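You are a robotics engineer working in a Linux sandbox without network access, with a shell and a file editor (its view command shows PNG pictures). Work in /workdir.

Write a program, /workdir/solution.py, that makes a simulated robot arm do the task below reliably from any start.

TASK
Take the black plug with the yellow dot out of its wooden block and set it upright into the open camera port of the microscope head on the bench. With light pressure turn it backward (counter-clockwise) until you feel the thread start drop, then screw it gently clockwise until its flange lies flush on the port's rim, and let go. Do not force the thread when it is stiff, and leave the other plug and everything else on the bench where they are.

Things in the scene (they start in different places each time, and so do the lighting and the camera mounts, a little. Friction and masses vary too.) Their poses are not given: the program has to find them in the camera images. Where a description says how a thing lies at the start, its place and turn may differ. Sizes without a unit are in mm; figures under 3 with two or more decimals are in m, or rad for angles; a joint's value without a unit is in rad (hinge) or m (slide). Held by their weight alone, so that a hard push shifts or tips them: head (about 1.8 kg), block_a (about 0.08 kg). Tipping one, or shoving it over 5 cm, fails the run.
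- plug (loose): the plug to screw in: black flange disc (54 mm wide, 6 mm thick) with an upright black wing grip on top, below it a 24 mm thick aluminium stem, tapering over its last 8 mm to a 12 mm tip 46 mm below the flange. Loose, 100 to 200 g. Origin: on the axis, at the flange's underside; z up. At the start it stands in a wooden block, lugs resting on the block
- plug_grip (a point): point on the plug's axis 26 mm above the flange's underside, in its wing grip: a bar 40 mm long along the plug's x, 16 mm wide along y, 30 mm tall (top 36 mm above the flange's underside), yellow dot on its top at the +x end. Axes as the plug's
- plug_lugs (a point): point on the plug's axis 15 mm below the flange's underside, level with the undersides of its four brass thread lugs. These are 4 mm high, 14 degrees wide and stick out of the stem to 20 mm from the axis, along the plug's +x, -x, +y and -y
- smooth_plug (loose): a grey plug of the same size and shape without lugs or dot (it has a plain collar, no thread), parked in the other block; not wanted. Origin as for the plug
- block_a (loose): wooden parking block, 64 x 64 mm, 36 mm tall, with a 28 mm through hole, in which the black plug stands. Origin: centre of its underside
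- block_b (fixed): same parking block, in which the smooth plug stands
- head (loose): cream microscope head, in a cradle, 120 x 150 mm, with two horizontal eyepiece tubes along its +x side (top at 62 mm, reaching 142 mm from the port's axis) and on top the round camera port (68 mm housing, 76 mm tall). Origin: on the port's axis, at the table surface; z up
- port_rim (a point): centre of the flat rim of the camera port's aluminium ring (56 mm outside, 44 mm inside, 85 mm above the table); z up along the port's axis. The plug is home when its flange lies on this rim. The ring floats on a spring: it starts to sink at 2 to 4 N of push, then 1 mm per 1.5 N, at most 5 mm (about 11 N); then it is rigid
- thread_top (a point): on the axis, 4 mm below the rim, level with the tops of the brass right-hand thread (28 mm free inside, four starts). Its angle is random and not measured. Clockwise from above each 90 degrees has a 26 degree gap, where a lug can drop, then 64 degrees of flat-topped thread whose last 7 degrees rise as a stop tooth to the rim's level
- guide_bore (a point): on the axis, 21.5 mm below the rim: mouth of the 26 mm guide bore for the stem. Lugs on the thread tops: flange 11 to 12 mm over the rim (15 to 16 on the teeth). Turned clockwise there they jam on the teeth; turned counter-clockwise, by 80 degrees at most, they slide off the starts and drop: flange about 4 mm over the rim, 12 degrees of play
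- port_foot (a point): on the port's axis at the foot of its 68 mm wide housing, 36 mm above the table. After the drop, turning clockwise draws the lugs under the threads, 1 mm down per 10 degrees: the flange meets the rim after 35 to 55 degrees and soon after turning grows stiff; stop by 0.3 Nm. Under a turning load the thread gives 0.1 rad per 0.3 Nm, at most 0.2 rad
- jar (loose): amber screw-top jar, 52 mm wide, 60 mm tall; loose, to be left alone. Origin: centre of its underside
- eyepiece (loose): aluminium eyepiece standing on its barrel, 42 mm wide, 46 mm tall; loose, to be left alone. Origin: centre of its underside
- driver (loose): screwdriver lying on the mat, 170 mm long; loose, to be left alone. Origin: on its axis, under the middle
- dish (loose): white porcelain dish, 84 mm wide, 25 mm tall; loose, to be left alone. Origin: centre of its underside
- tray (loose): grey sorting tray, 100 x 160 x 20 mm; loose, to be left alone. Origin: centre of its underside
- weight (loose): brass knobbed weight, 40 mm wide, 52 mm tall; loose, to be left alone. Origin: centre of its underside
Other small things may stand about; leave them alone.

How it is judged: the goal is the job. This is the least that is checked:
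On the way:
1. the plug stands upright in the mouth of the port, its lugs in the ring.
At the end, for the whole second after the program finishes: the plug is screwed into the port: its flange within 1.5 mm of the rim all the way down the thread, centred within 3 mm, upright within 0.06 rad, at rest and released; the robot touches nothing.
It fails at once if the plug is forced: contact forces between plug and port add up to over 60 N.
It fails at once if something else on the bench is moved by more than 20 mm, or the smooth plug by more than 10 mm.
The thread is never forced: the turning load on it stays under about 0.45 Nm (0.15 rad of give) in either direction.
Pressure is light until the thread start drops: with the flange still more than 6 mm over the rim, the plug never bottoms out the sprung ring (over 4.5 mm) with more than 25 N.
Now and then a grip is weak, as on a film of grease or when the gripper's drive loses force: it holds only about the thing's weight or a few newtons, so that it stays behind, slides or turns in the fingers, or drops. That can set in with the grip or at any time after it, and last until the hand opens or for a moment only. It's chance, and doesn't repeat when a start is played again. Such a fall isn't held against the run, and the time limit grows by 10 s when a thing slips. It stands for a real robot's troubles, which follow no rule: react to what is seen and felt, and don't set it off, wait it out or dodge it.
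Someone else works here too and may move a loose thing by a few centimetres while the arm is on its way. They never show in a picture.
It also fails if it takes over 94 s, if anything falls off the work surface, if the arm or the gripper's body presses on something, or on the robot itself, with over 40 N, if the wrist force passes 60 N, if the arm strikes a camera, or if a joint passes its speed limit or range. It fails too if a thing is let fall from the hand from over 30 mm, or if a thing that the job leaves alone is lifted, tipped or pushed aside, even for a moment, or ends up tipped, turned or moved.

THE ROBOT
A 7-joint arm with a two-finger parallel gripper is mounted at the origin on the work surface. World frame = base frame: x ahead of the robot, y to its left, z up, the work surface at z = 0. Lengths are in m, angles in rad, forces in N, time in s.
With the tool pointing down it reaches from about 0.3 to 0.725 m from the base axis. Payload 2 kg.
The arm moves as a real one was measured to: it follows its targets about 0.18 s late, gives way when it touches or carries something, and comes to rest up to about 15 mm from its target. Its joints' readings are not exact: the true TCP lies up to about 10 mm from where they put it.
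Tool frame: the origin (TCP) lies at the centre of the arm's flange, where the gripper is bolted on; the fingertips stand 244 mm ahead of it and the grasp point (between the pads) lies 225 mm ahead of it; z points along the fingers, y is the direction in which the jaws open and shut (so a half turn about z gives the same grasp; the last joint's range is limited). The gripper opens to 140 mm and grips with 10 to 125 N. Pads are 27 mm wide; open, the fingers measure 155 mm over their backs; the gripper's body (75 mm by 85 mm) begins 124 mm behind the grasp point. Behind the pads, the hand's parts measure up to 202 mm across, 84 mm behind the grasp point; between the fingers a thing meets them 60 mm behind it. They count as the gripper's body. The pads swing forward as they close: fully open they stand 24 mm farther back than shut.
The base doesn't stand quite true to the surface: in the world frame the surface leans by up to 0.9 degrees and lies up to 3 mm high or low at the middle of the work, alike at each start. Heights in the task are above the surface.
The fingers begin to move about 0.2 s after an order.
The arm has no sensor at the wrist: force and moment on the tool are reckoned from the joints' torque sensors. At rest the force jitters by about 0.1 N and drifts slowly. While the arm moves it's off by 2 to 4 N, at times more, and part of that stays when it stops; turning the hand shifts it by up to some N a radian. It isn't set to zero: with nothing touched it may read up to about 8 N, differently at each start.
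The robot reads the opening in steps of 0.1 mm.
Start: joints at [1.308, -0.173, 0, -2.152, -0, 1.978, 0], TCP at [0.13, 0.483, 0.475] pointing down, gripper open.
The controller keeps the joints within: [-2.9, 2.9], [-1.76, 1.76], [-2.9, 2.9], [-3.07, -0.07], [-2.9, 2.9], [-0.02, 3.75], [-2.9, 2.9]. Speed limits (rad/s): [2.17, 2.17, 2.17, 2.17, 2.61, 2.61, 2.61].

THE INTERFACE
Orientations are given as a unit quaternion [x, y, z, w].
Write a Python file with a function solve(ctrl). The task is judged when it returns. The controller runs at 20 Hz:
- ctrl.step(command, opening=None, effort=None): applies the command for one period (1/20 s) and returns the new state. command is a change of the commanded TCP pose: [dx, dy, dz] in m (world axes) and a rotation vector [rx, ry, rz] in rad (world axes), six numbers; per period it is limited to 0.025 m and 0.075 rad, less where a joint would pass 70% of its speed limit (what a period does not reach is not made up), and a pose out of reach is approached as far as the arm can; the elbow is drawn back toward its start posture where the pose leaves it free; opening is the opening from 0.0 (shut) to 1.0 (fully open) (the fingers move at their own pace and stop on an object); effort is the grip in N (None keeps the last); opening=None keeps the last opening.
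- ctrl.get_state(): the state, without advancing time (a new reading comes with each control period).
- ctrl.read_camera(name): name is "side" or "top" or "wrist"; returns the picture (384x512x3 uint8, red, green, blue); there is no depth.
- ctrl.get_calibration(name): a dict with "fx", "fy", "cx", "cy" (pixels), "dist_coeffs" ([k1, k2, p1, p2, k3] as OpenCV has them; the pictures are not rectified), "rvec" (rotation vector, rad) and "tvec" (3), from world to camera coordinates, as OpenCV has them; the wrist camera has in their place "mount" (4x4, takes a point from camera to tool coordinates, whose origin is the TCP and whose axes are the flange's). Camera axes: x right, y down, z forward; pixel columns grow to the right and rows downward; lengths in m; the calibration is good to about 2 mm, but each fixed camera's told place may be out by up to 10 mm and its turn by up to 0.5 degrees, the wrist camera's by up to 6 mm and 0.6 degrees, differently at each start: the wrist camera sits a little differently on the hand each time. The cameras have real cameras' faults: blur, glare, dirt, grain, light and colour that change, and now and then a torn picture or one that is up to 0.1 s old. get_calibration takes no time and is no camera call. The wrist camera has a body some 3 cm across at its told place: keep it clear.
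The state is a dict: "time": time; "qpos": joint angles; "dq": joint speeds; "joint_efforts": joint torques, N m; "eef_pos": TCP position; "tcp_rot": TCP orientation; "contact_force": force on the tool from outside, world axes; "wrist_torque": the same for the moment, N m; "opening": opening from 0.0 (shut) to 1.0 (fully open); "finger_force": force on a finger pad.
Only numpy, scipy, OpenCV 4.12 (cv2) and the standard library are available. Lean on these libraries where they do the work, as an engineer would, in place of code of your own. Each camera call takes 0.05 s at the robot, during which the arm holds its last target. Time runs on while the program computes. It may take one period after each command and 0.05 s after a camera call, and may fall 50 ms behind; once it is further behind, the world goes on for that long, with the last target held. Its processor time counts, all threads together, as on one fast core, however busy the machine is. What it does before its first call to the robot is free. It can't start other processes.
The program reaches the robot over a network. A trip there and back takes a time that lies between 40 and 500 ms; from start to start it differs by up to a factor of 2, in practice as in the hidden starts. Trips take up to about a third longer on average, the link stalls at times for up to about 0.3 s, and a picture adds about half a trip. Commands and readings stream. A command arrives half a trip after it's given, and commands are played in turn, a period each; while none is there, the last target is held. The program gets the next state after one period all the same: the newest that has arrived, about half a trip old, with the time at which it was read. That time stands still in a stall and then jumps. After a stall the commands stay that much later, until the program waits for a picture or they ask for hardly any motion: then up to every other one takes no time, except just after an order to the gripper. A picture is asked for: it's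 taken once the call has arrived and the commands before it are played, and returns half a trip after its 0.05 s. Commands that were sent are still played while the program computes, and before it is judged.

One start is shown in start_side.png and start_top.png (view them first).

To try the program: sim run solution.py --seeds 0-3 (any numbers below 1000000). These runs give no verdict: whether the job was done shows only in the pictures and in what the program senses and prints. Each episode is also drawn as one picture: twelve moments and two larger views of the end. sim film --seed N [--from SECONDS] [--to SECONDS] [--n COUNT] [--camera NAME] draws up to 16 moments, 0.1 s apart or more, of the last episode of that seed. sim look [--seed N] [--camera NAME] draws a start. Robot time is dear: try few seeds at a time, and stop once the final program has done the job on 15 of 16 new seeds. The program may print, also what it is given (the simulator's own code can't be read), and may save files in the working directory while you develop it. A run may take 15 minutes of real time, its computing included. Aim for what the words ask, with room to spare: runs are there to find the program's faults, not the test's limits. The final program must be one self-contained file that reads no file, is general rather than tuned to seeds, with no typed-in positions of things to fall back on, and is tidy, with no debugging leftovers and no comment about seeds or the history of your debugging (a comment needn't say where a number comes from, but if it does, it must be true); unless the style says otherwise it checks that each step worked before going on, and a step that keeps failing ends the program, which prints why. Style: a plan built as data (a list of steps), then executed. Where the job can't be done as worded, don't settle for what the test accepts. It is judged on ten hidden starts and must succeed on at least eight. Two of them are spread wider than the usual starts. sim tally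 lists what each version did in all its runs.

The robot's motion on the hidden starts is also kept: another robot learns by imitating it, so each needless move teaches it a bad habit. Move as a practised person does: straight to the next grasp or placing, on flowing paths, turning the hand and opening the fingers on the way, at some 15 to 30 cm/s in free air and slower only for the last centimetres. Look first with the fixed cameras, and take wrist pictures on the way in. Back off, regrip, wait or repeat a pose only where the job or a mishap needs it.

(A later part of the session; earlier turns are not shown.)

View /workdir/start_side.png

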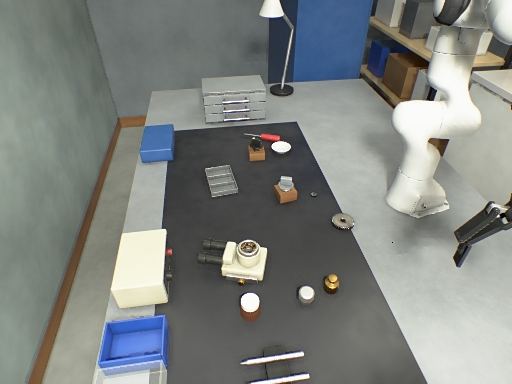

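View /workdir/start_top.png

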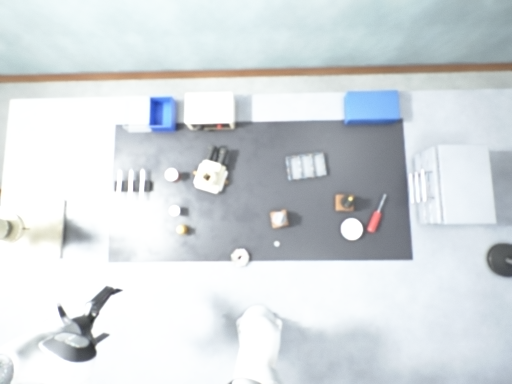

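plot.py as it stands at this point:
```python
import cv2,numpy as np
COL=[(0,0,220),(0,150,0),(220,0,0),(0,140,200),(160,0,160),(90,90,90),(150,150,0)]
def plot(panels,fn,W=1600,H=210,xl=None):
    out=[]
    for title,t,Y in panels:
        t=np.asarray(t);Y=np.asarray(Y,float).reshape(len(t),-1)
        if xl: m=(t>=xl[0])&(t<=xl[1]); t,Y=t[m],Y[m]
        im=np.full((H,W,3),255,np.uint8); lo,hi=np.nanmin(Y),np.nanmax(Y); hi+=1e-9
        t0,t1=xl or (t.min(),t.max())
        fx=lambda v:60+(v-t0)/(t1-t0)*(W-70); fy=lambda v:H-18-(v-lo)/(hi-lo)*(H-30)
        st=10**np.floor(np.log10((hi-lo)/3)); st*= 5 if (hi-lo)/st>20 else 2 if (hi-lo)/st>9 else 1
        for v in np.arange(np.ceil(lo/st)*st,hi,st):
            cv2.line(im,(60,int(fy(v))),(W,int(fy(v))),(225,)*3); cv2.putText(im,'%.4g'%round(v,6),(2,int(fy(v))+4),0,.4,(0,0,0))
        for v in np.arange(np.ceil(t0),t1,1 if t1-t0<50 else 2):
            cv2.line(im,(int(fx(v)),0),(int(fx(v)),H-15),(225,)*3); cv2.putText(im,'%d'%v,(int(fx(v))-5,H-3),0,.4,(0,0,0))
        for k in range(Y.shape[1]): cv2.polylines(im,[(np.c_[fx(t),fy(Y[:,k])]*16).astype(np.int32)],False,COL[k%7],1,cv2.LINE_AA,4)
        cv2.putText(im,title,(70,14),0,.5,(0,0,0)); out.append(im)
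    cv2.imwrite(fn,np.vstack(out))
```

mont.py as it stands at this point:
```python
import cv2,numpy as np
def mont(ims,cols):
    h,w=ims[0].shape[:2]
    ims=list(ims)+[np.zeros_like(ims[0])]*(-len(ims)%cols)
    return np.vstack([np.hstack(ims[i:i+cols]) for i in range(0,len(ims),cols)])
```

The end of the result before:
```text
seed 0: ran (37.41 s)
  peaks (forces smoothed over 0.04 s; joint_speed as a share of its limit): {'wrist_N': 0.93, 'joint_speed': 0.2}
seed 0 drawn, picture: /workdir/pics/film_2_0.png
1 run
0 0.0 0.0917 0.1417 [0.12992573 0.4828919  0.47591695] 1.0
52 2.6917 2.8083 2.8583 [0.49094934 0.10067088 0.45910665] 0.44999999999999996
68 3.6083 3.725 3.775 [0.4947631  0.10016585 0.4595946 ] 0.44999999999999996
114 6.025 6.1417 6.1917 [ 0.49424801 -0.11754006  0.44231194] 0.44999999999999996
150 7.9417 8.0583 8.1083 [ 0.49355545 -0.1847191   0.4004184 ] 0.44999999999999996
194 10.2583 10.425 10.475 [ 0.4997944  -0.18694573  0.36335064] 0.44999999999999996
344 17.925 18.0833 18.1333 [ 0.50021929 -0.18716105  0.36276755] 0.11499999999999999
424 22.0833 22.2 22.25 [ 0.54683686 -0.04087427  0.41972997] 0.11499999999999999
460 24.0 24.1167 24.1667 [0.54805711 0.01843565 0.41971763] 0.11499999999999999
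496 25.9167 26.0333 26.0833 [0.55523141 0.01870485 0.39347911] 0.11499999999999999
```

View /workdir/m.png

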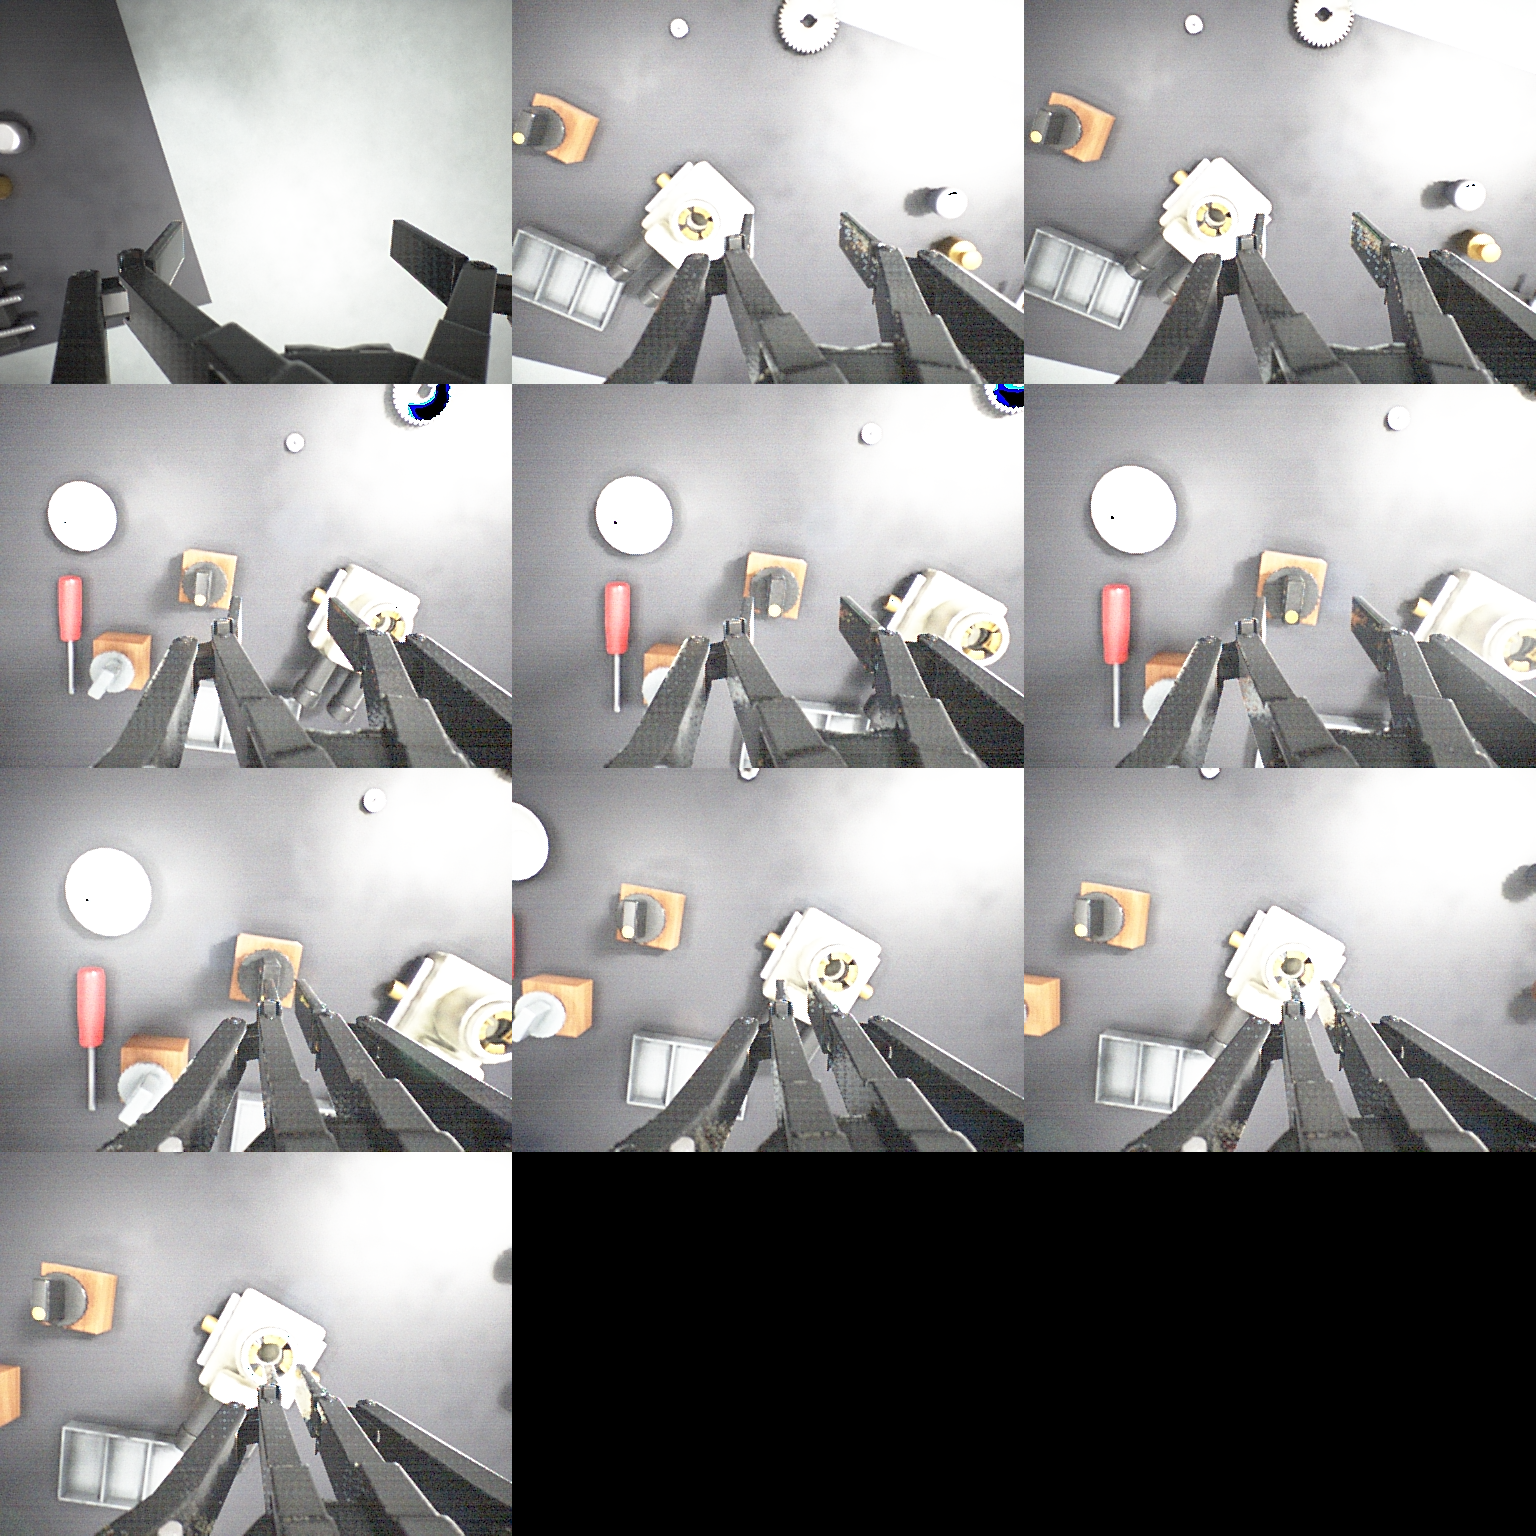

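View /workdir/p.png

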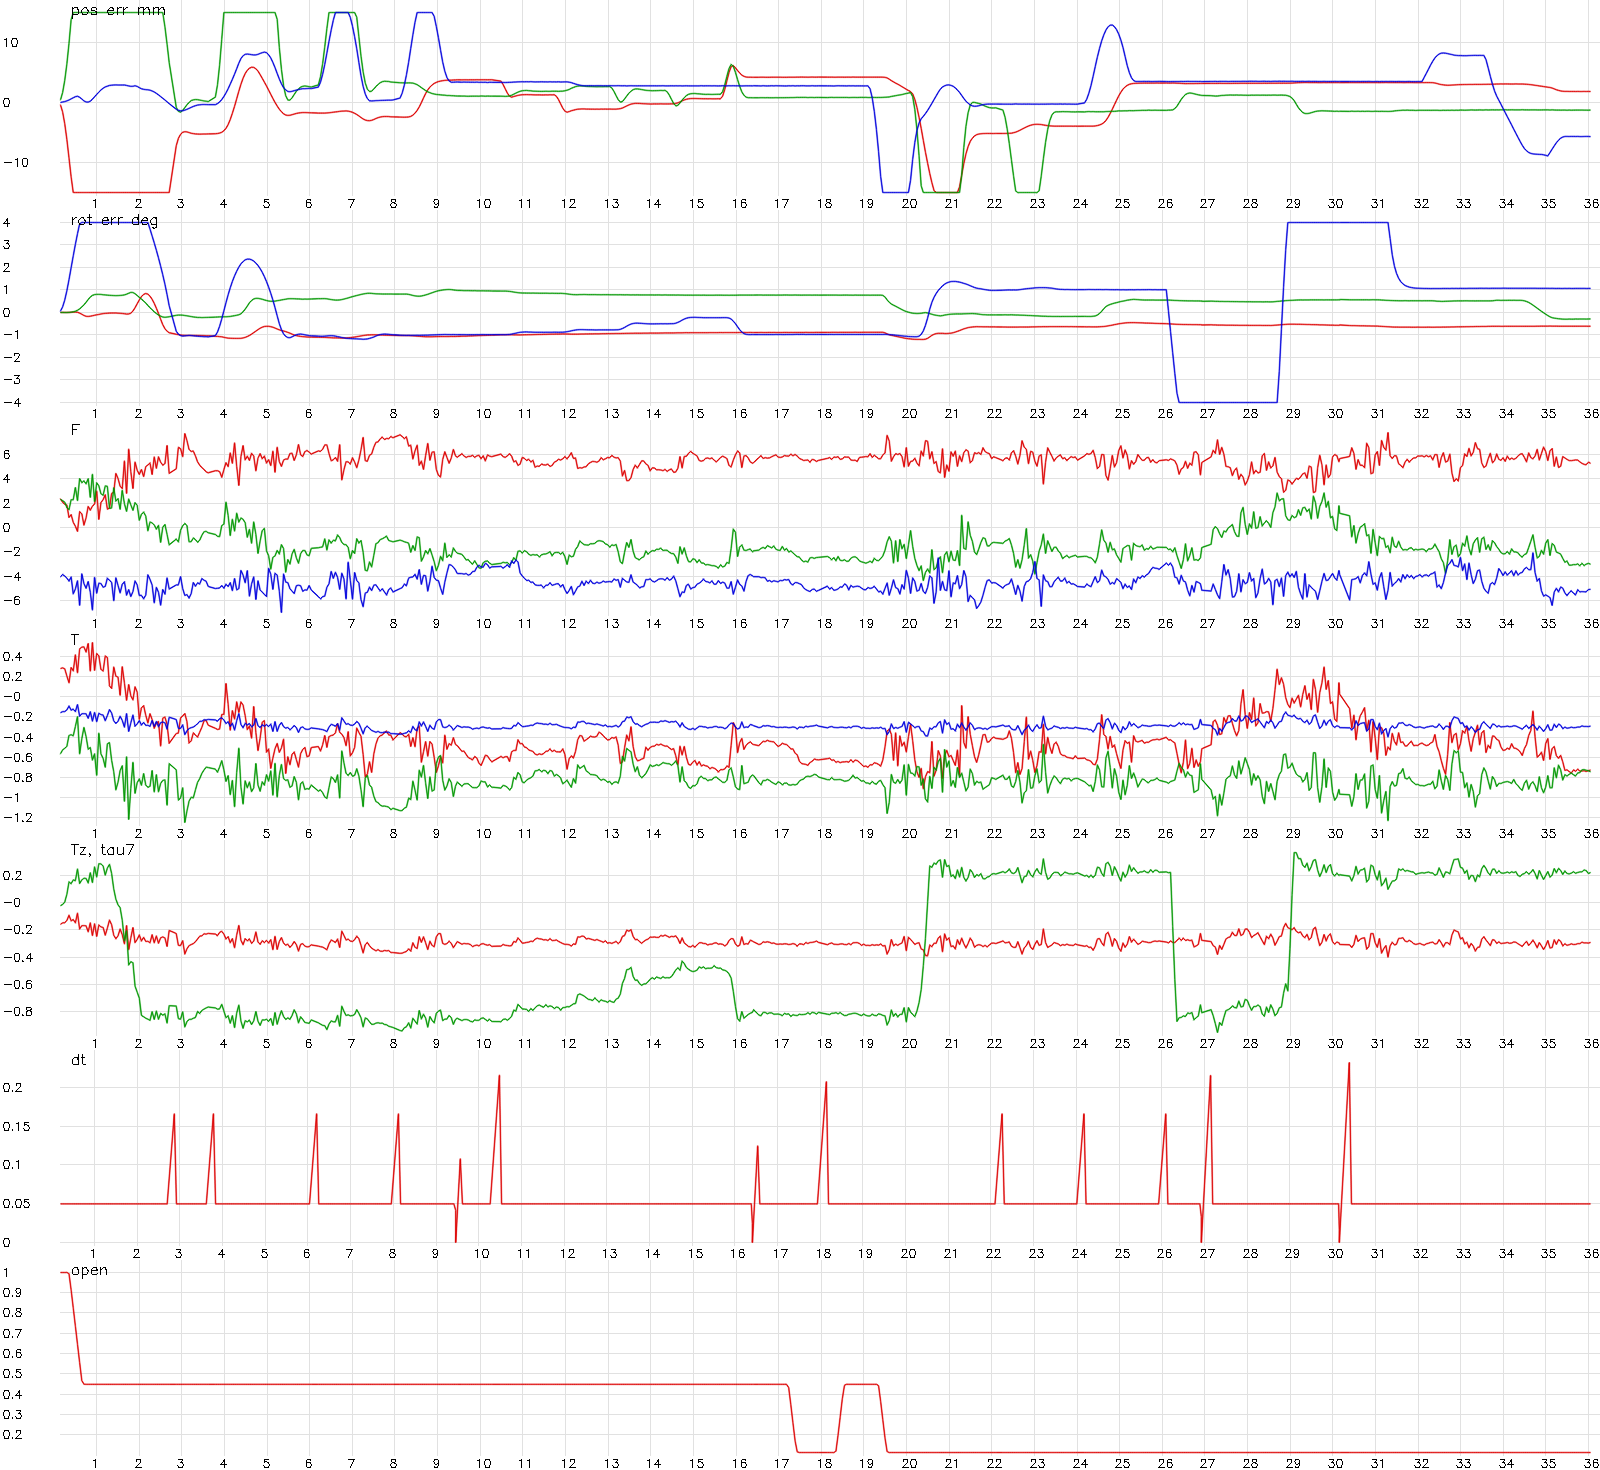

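```bash
cd /workdir; cat > kin.py <<'E'
import numpy as np
DH=[(0,.333,0),(0,0,-np.pi/2),(0,.316,np.pi/2),(.0825,0,np.pi/2),(-.0825,.384,-np.pi/2),(0,0,np.pi/2),(.088,0,np.pi/2)]
def fk(q):
    T=np.eye(4);Z=[];O=[]
    for (a,d,al),th in zip(DH,q):
        c,s,ca,sa=np.cos(th),np.sin(th),np.cos(al),np.sin(al)
        T=T@np.array([[c,-s,0,a],[s*ca,c*ca,-sa,-d*sa],[s*sa,c*sa,ca,d*ca],[0,0,0,1]]);Z.append(T[:3,2]);O.append(T[:3,3])
    p=T[:3,3]+.107*T[:3,2];Z=np.array(Z);O=np.array(O)
    return p,T[:3,:3],np.vstack([np.cross(Z,p-O).T,Z.T])
E
cat > an2.py <<'E'
import pickle,numpy as np,cv2
from plot import plot; from kin import fk
from scipy.spatial.transform import Rotation as Ro
np.set_printoptions(precision=4,suppress=True,linewidth=150)
cal,log,pics=pickle.load(open('data/p1.pkl','rb'))
g=lambda k:np.array([l[2][k] for l in log]); t=g('time'); P=np.array([l[0] for l in log]); Q=Ro.from_quat([l[1] for l in log])
q=g('qpos');R=Ro.from_quat(g('tcp_rot'))
for i in(0,200,600): p,r,J=fk(q[i]); print(p-g('eef_pos')[i],(R[i].inv()*Ro.from_matrix(r)).as_rotvec(),q[i])
e=np.c_[P-g('eef_pos'),(Q*R.inv()).as_rotvec()]
Js=[fk(x)[2] for x in q]
eq=np.array([np.linalg.pinv(J)@x for J,x in zip(Js,e)])
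F=R.inv().apply(g('contact_force'));T=R.inv().apply(g('wrist_torque'))
A=np.c_[F,np.ones(len(F))];c=np.linalg.lstsq(A,T,rcond=None)[0];print(c,(T-A@c).std(0),T.std(0))
tau=g('joint_efforts')-np.array([J.T@w for J,w in zip(Js,np.c_[g('contact_force'),g('wrist_torque')])])
plot([('eq%d mrad / dq*50'%(k+1),t,np.c_[np.clip(eq[:,k]*1e3,-30,30),np.clip(g('dq')[:,k]*100,-30,30)]) for k in range(7)]+[('F tool',t,F),('res',t,T-A@c)],'p.png',H=190)
plot([('tau%d'%(k+1),t,tau[:,k]) for k in range(7)]+[('q3',t,q[:,[2,4]])],'p2.png',H=170)
E
python3 an2.py
```

View /workdir/p.png

View /workdir/p2.png

```text
[ 0.  0. -0.] [-0.  0. -0.] [ 1.308  -0.1741 -0.     -2.1507  0.      1.9781 -0.    ]
[-0. -0. -0.] [-0. -0.  0.] [-0.2697  0.0391 -0.0865 -2.2036 -0.0233  2.2334 -0.3253]
[-0. -0. -0.] [-0. -0.  0.] [ 0.0179  0.0635  0.0166 -2.0885 -0.0145  2.1425 -0.0311]
[[ 0.0058  0.1531  0.0498]
 [-0.1602 -0.0066  0.0129]
 [-0.0505 -0.0143 -0.0001]
 [-0.0224  0.0223 -0.0006]] [0.0204 0.0227 0.0067] [0.1333 0.1363 0.0474]
```

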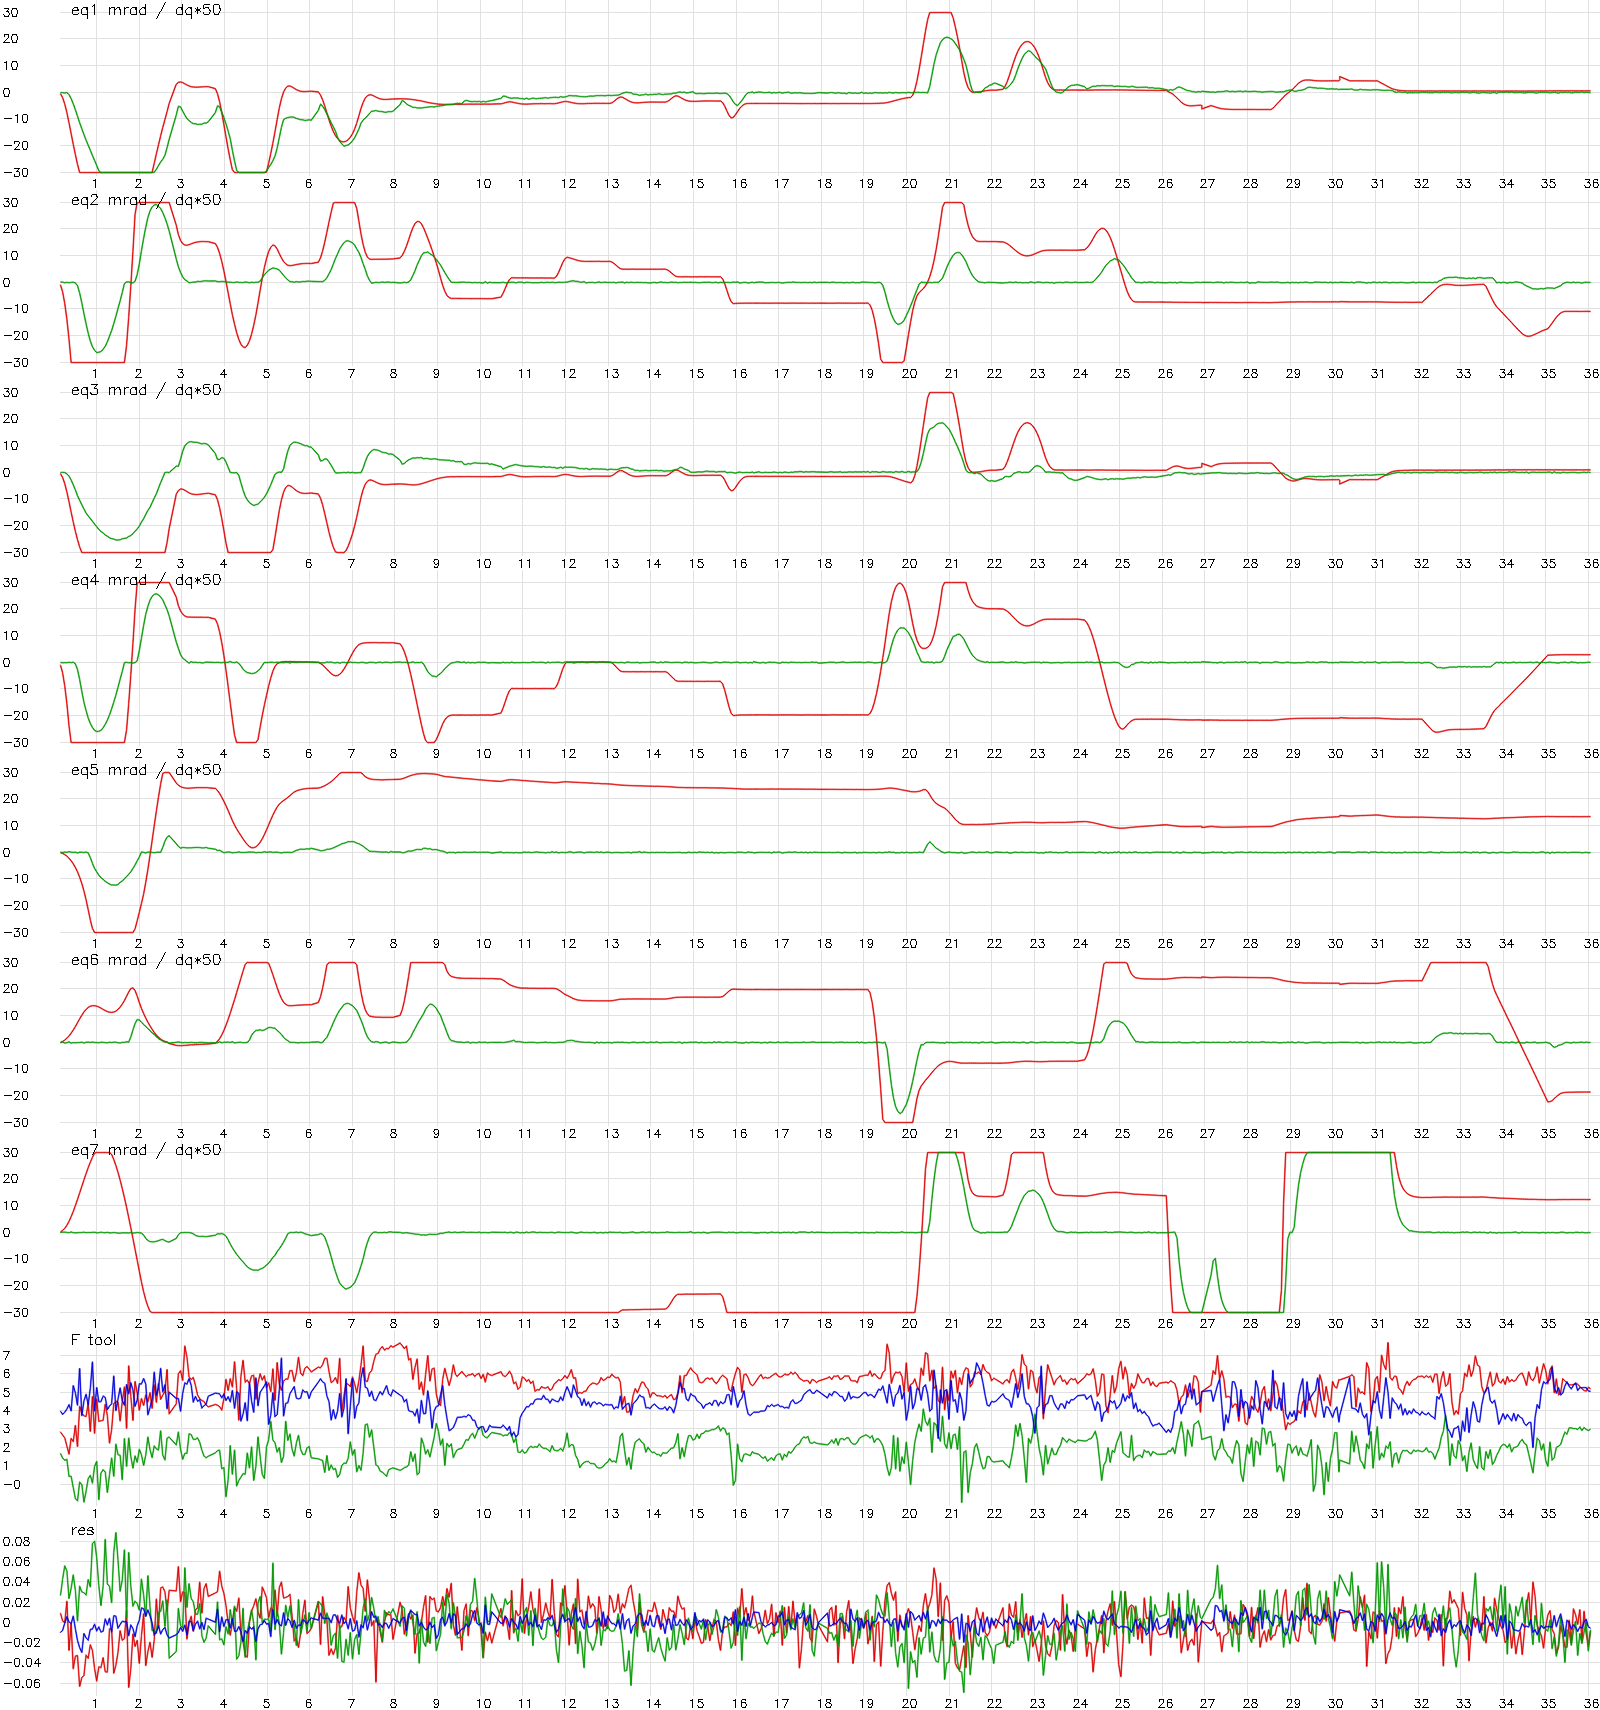

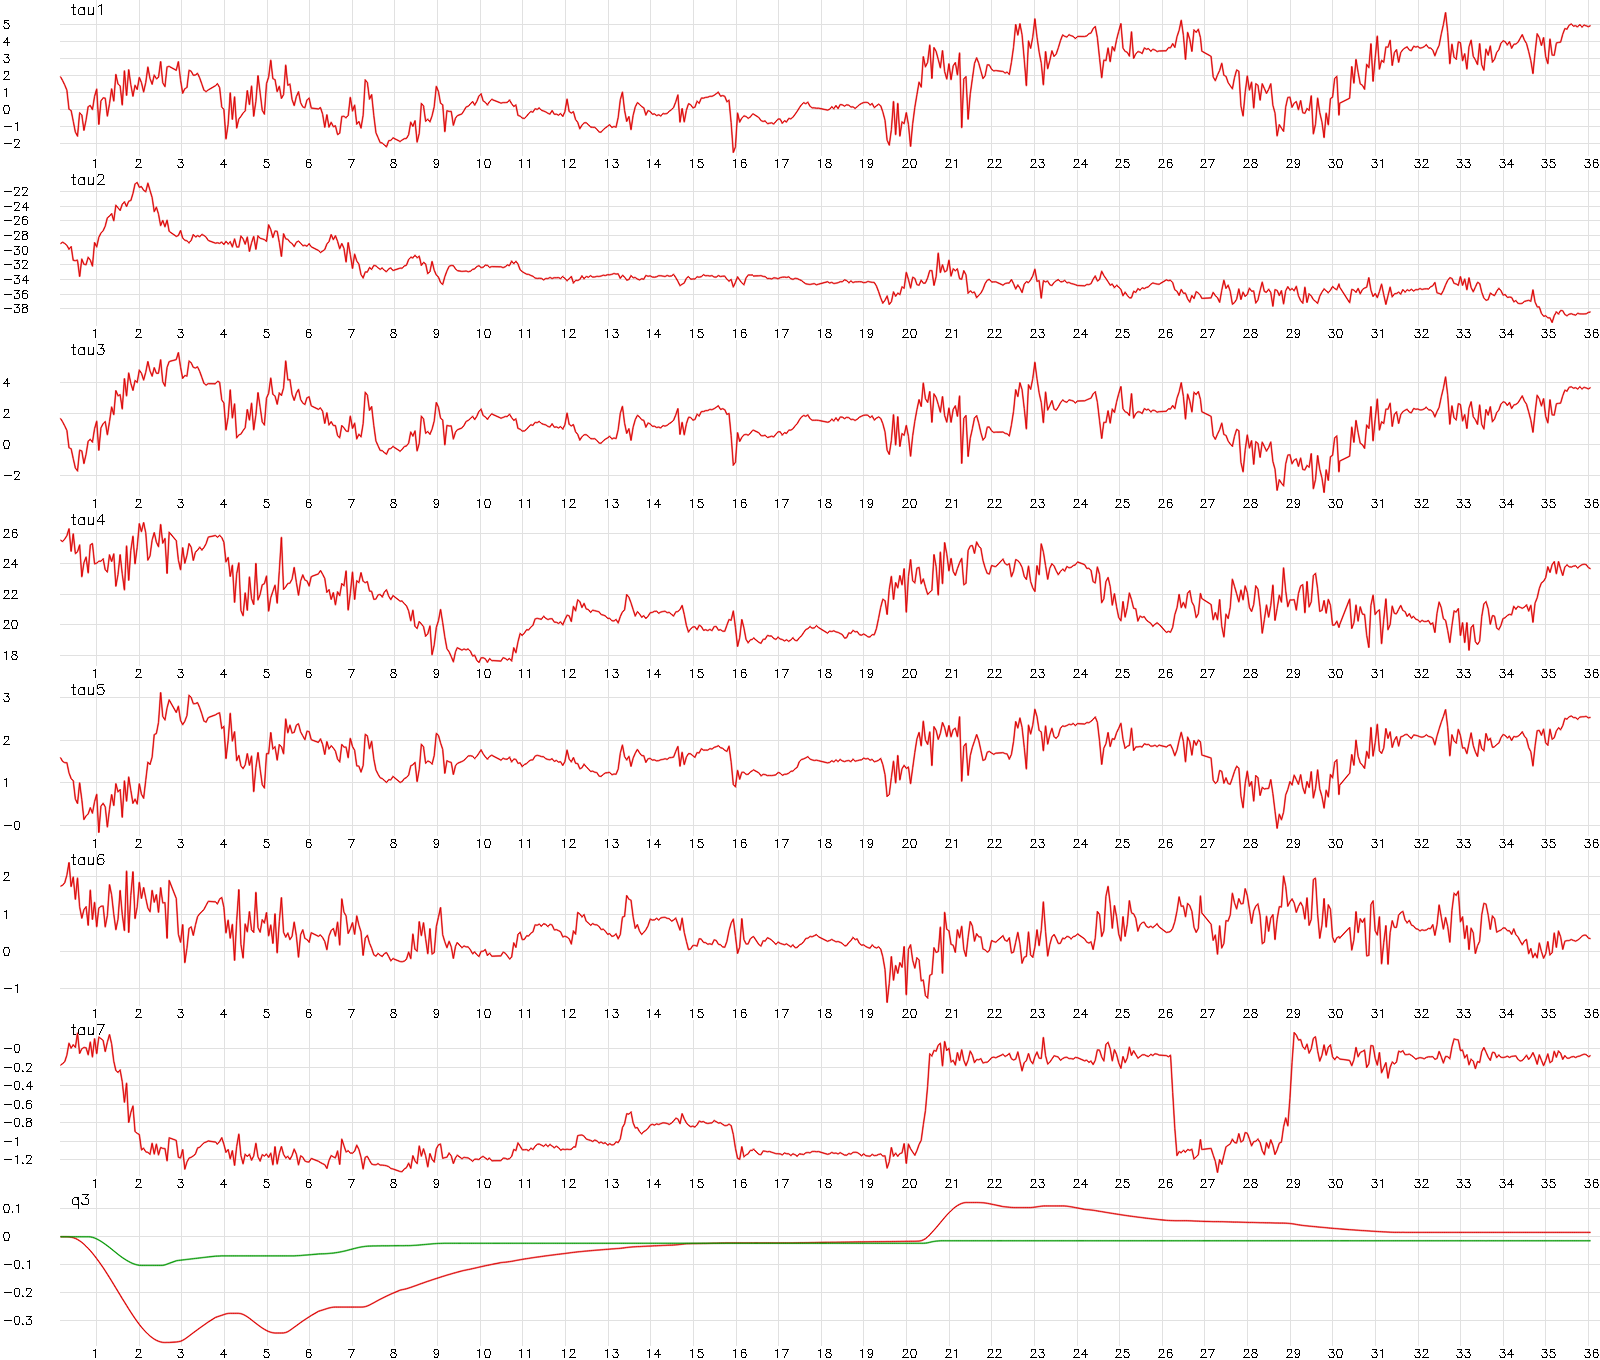

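```bash
cd /workdir; cat > an3.py <<'E'
import pickle,numpy as np,cv2
from plot import plot; from kin import fk,DH
from scipy.spatial.transform import Rotation as Ro
from scipy.optimize import least_squares
np.set_printoptions(precision=3,suppress=True,linewidth=150)
cal,log,pics=pickle.load(open('data/p1.pkl','rb'))
g=lambda k:np.array([l[2][k] for l in log]); t=g('time'); P=np.array([l[0] for l in log]); Q=Ro.from_quat([l[1] for l in log])
q=g('qpos');R=Ro.from_quat(g('tcp_rot'));dq=g('dq')
Js=np.array([fk(x)[2] for x in q])
tau=g('joint_efforts')+np.einsum('nij,ni->nj',Js,np.c_[g('contact_force'),g('wrist_torque')])
M=[4.970684,.646926,3.228604,3.587895,1.225946,1.666555,.735522]
C=[(.003875,.002081,-.04762),(-.003141,-.02872,.003495),(.027518,.039252,-.066502),(-.05317,.104419,.027454),(-.011953,.041065,-.038437),(.060149,-.014117,-.010517),(.010517,-.004252,.061597)]
def grav(q,mh=1.1):
    T=np.eye(4);Z=[];O=[];cs=[]
    for (a,d,al),th,c0 in zip(DH,q,C):
        c,s,ca,sa=np.cos(th),np.sin(th),np.cos(al),np.sin(al)
        T=T@np.array([[c,-s,0,a],[s*ca,c*ca,-sa,-d*sa],[s*sa,c*sa,ca,d*ca],[0,0,0,1]]);Z.append(T[:3,2]);O.append(T[:3,3]);cs.append(T[:3,:3]@c0+T[:3,3])
    cs.append(T[:3,3]+.17*T[:3,2]);m=M+[mh]
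    return np.array([sum(Z[j]@np.cross(cs[k]-O[j],[0,0,9.81*m[k]]) for k in range(j,8)) for j in range(7)])
G=np.array([grav(x) for x in q]); u=tau-G
plot([('u%d / dq'%(k+1),t,np.c_[u[:,k],np.clip(dq[:,k]*20,-1,1)]) for k in range(7)],'p2.png',H=190)
e=np.c_[P-g('eef_pos'),(Q*R.inv()).as_rotvec()]
still=np.array([i>8 and np.abs(P[i]-P[i-8]).max()<1e-6 and (Q[i]*Q[i-8].inv()).magnitude()<1e-6 for i in range(len(t))])
def res(p,idx):
    Kq=np.abs(p[:7]);Kx=np.repeat(p[7:9],3);b=p[9:16];r=[]
    for i in idx:
        J=Js[i];K=np.diag(Kq)+J.T@(Kx[:,None]*J); r.append((J@np.linalg.solve(K,u[i]-b+p[16]*dq[i])-e[i])*[1e3,1e3,1e3,250,250,250])
    return np.ravel(r)
idx=np.where(still)[0][::2]
for p0 in([40,30,50,25,35,25,10,750,15],[40,30,50,25,35,25,10,400,15]):
    p0=np.r_[p0,np.zeros(8)]
    r=least_squares(lambda x:res(np.r_[p0[:9],x],idx),p0[9:]);print(r.x,r.fun.reshape(-1,6).std(0))
r=least_squares(res,p0,args=(idx,));print(r.x,r.fun.reshape(-1,6).std(0))
E
python3 an3.py
```

View /workdir/p2.png

```text
[ 0.956  0.406 -0.325 -0.325  0.038 -0.172  0.121  3.456] [0.912 0.598 0.966 0.128 0.539 0.182]
[ 0.63   0.763 -0.414 -0.696  0.019 -0.256  0.121  3.281] [0.126 0.176 0.205 0.103 0.084 0.13 ]
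[100.946  26.495 156.2    25.727  32.941  24.148   7.317 407.431  18.717   2.823   0.781  -3.716  -0.704   0.041  -0.266   0.082   3.462] [0.106 0.148 0.177 0.109 0.079 0.129]
```

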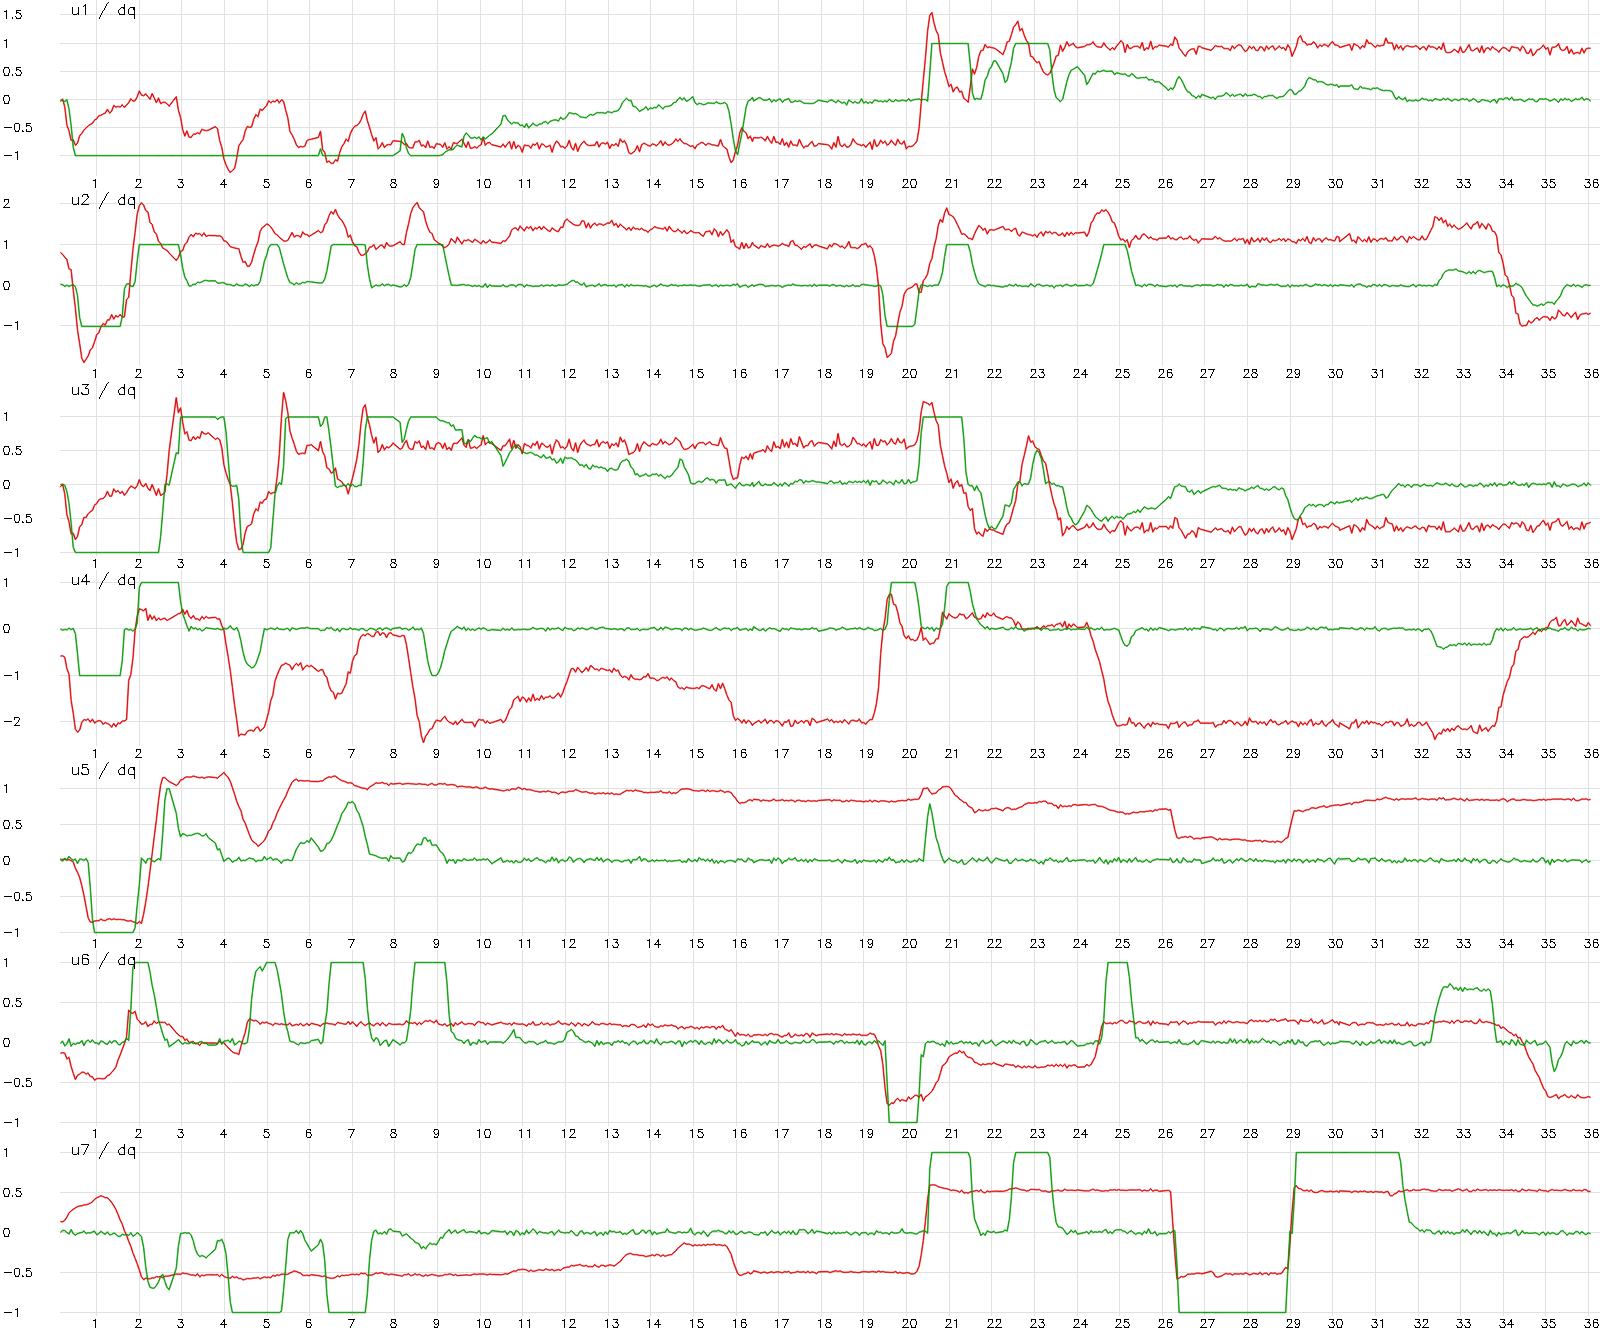

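```bash
cd /workdir; python3 -c "
import pickle,cv2,numpy as np
from mont import mont
cal,log,pics=pickle.load(open('data/p1.pkl','rb'))
def c(k,u,v,r=50): return cv2.resize(pics[k][3][v-r:v+r,u-r:u+r,::-1],(500,500),interpolation=cv2.INTER_CUBIC)
cv2.imwrite('m.png',mont([c(3,208,198),c(5,268,205),c(7,138,148),c(2,190,215),c(7,320,200),c(9,270,200),c(0,160,245),c(0,420,245),c(6,285,230)],3))
"
for s in $(seq 0 29); do p=$(sim look --seed $s --camera wrist | awk '{print $2}'); mv $p looks/wrist_$s.png; done
python3 -c "
from mont import *
cv2.imwrite('m2.png',mont([cv2.imread(f'looks/wrist_{s}.png')[170:330,100:490] for s in range(30)],5))"
```

View /workdir/m.png

View /workdir/m2.png

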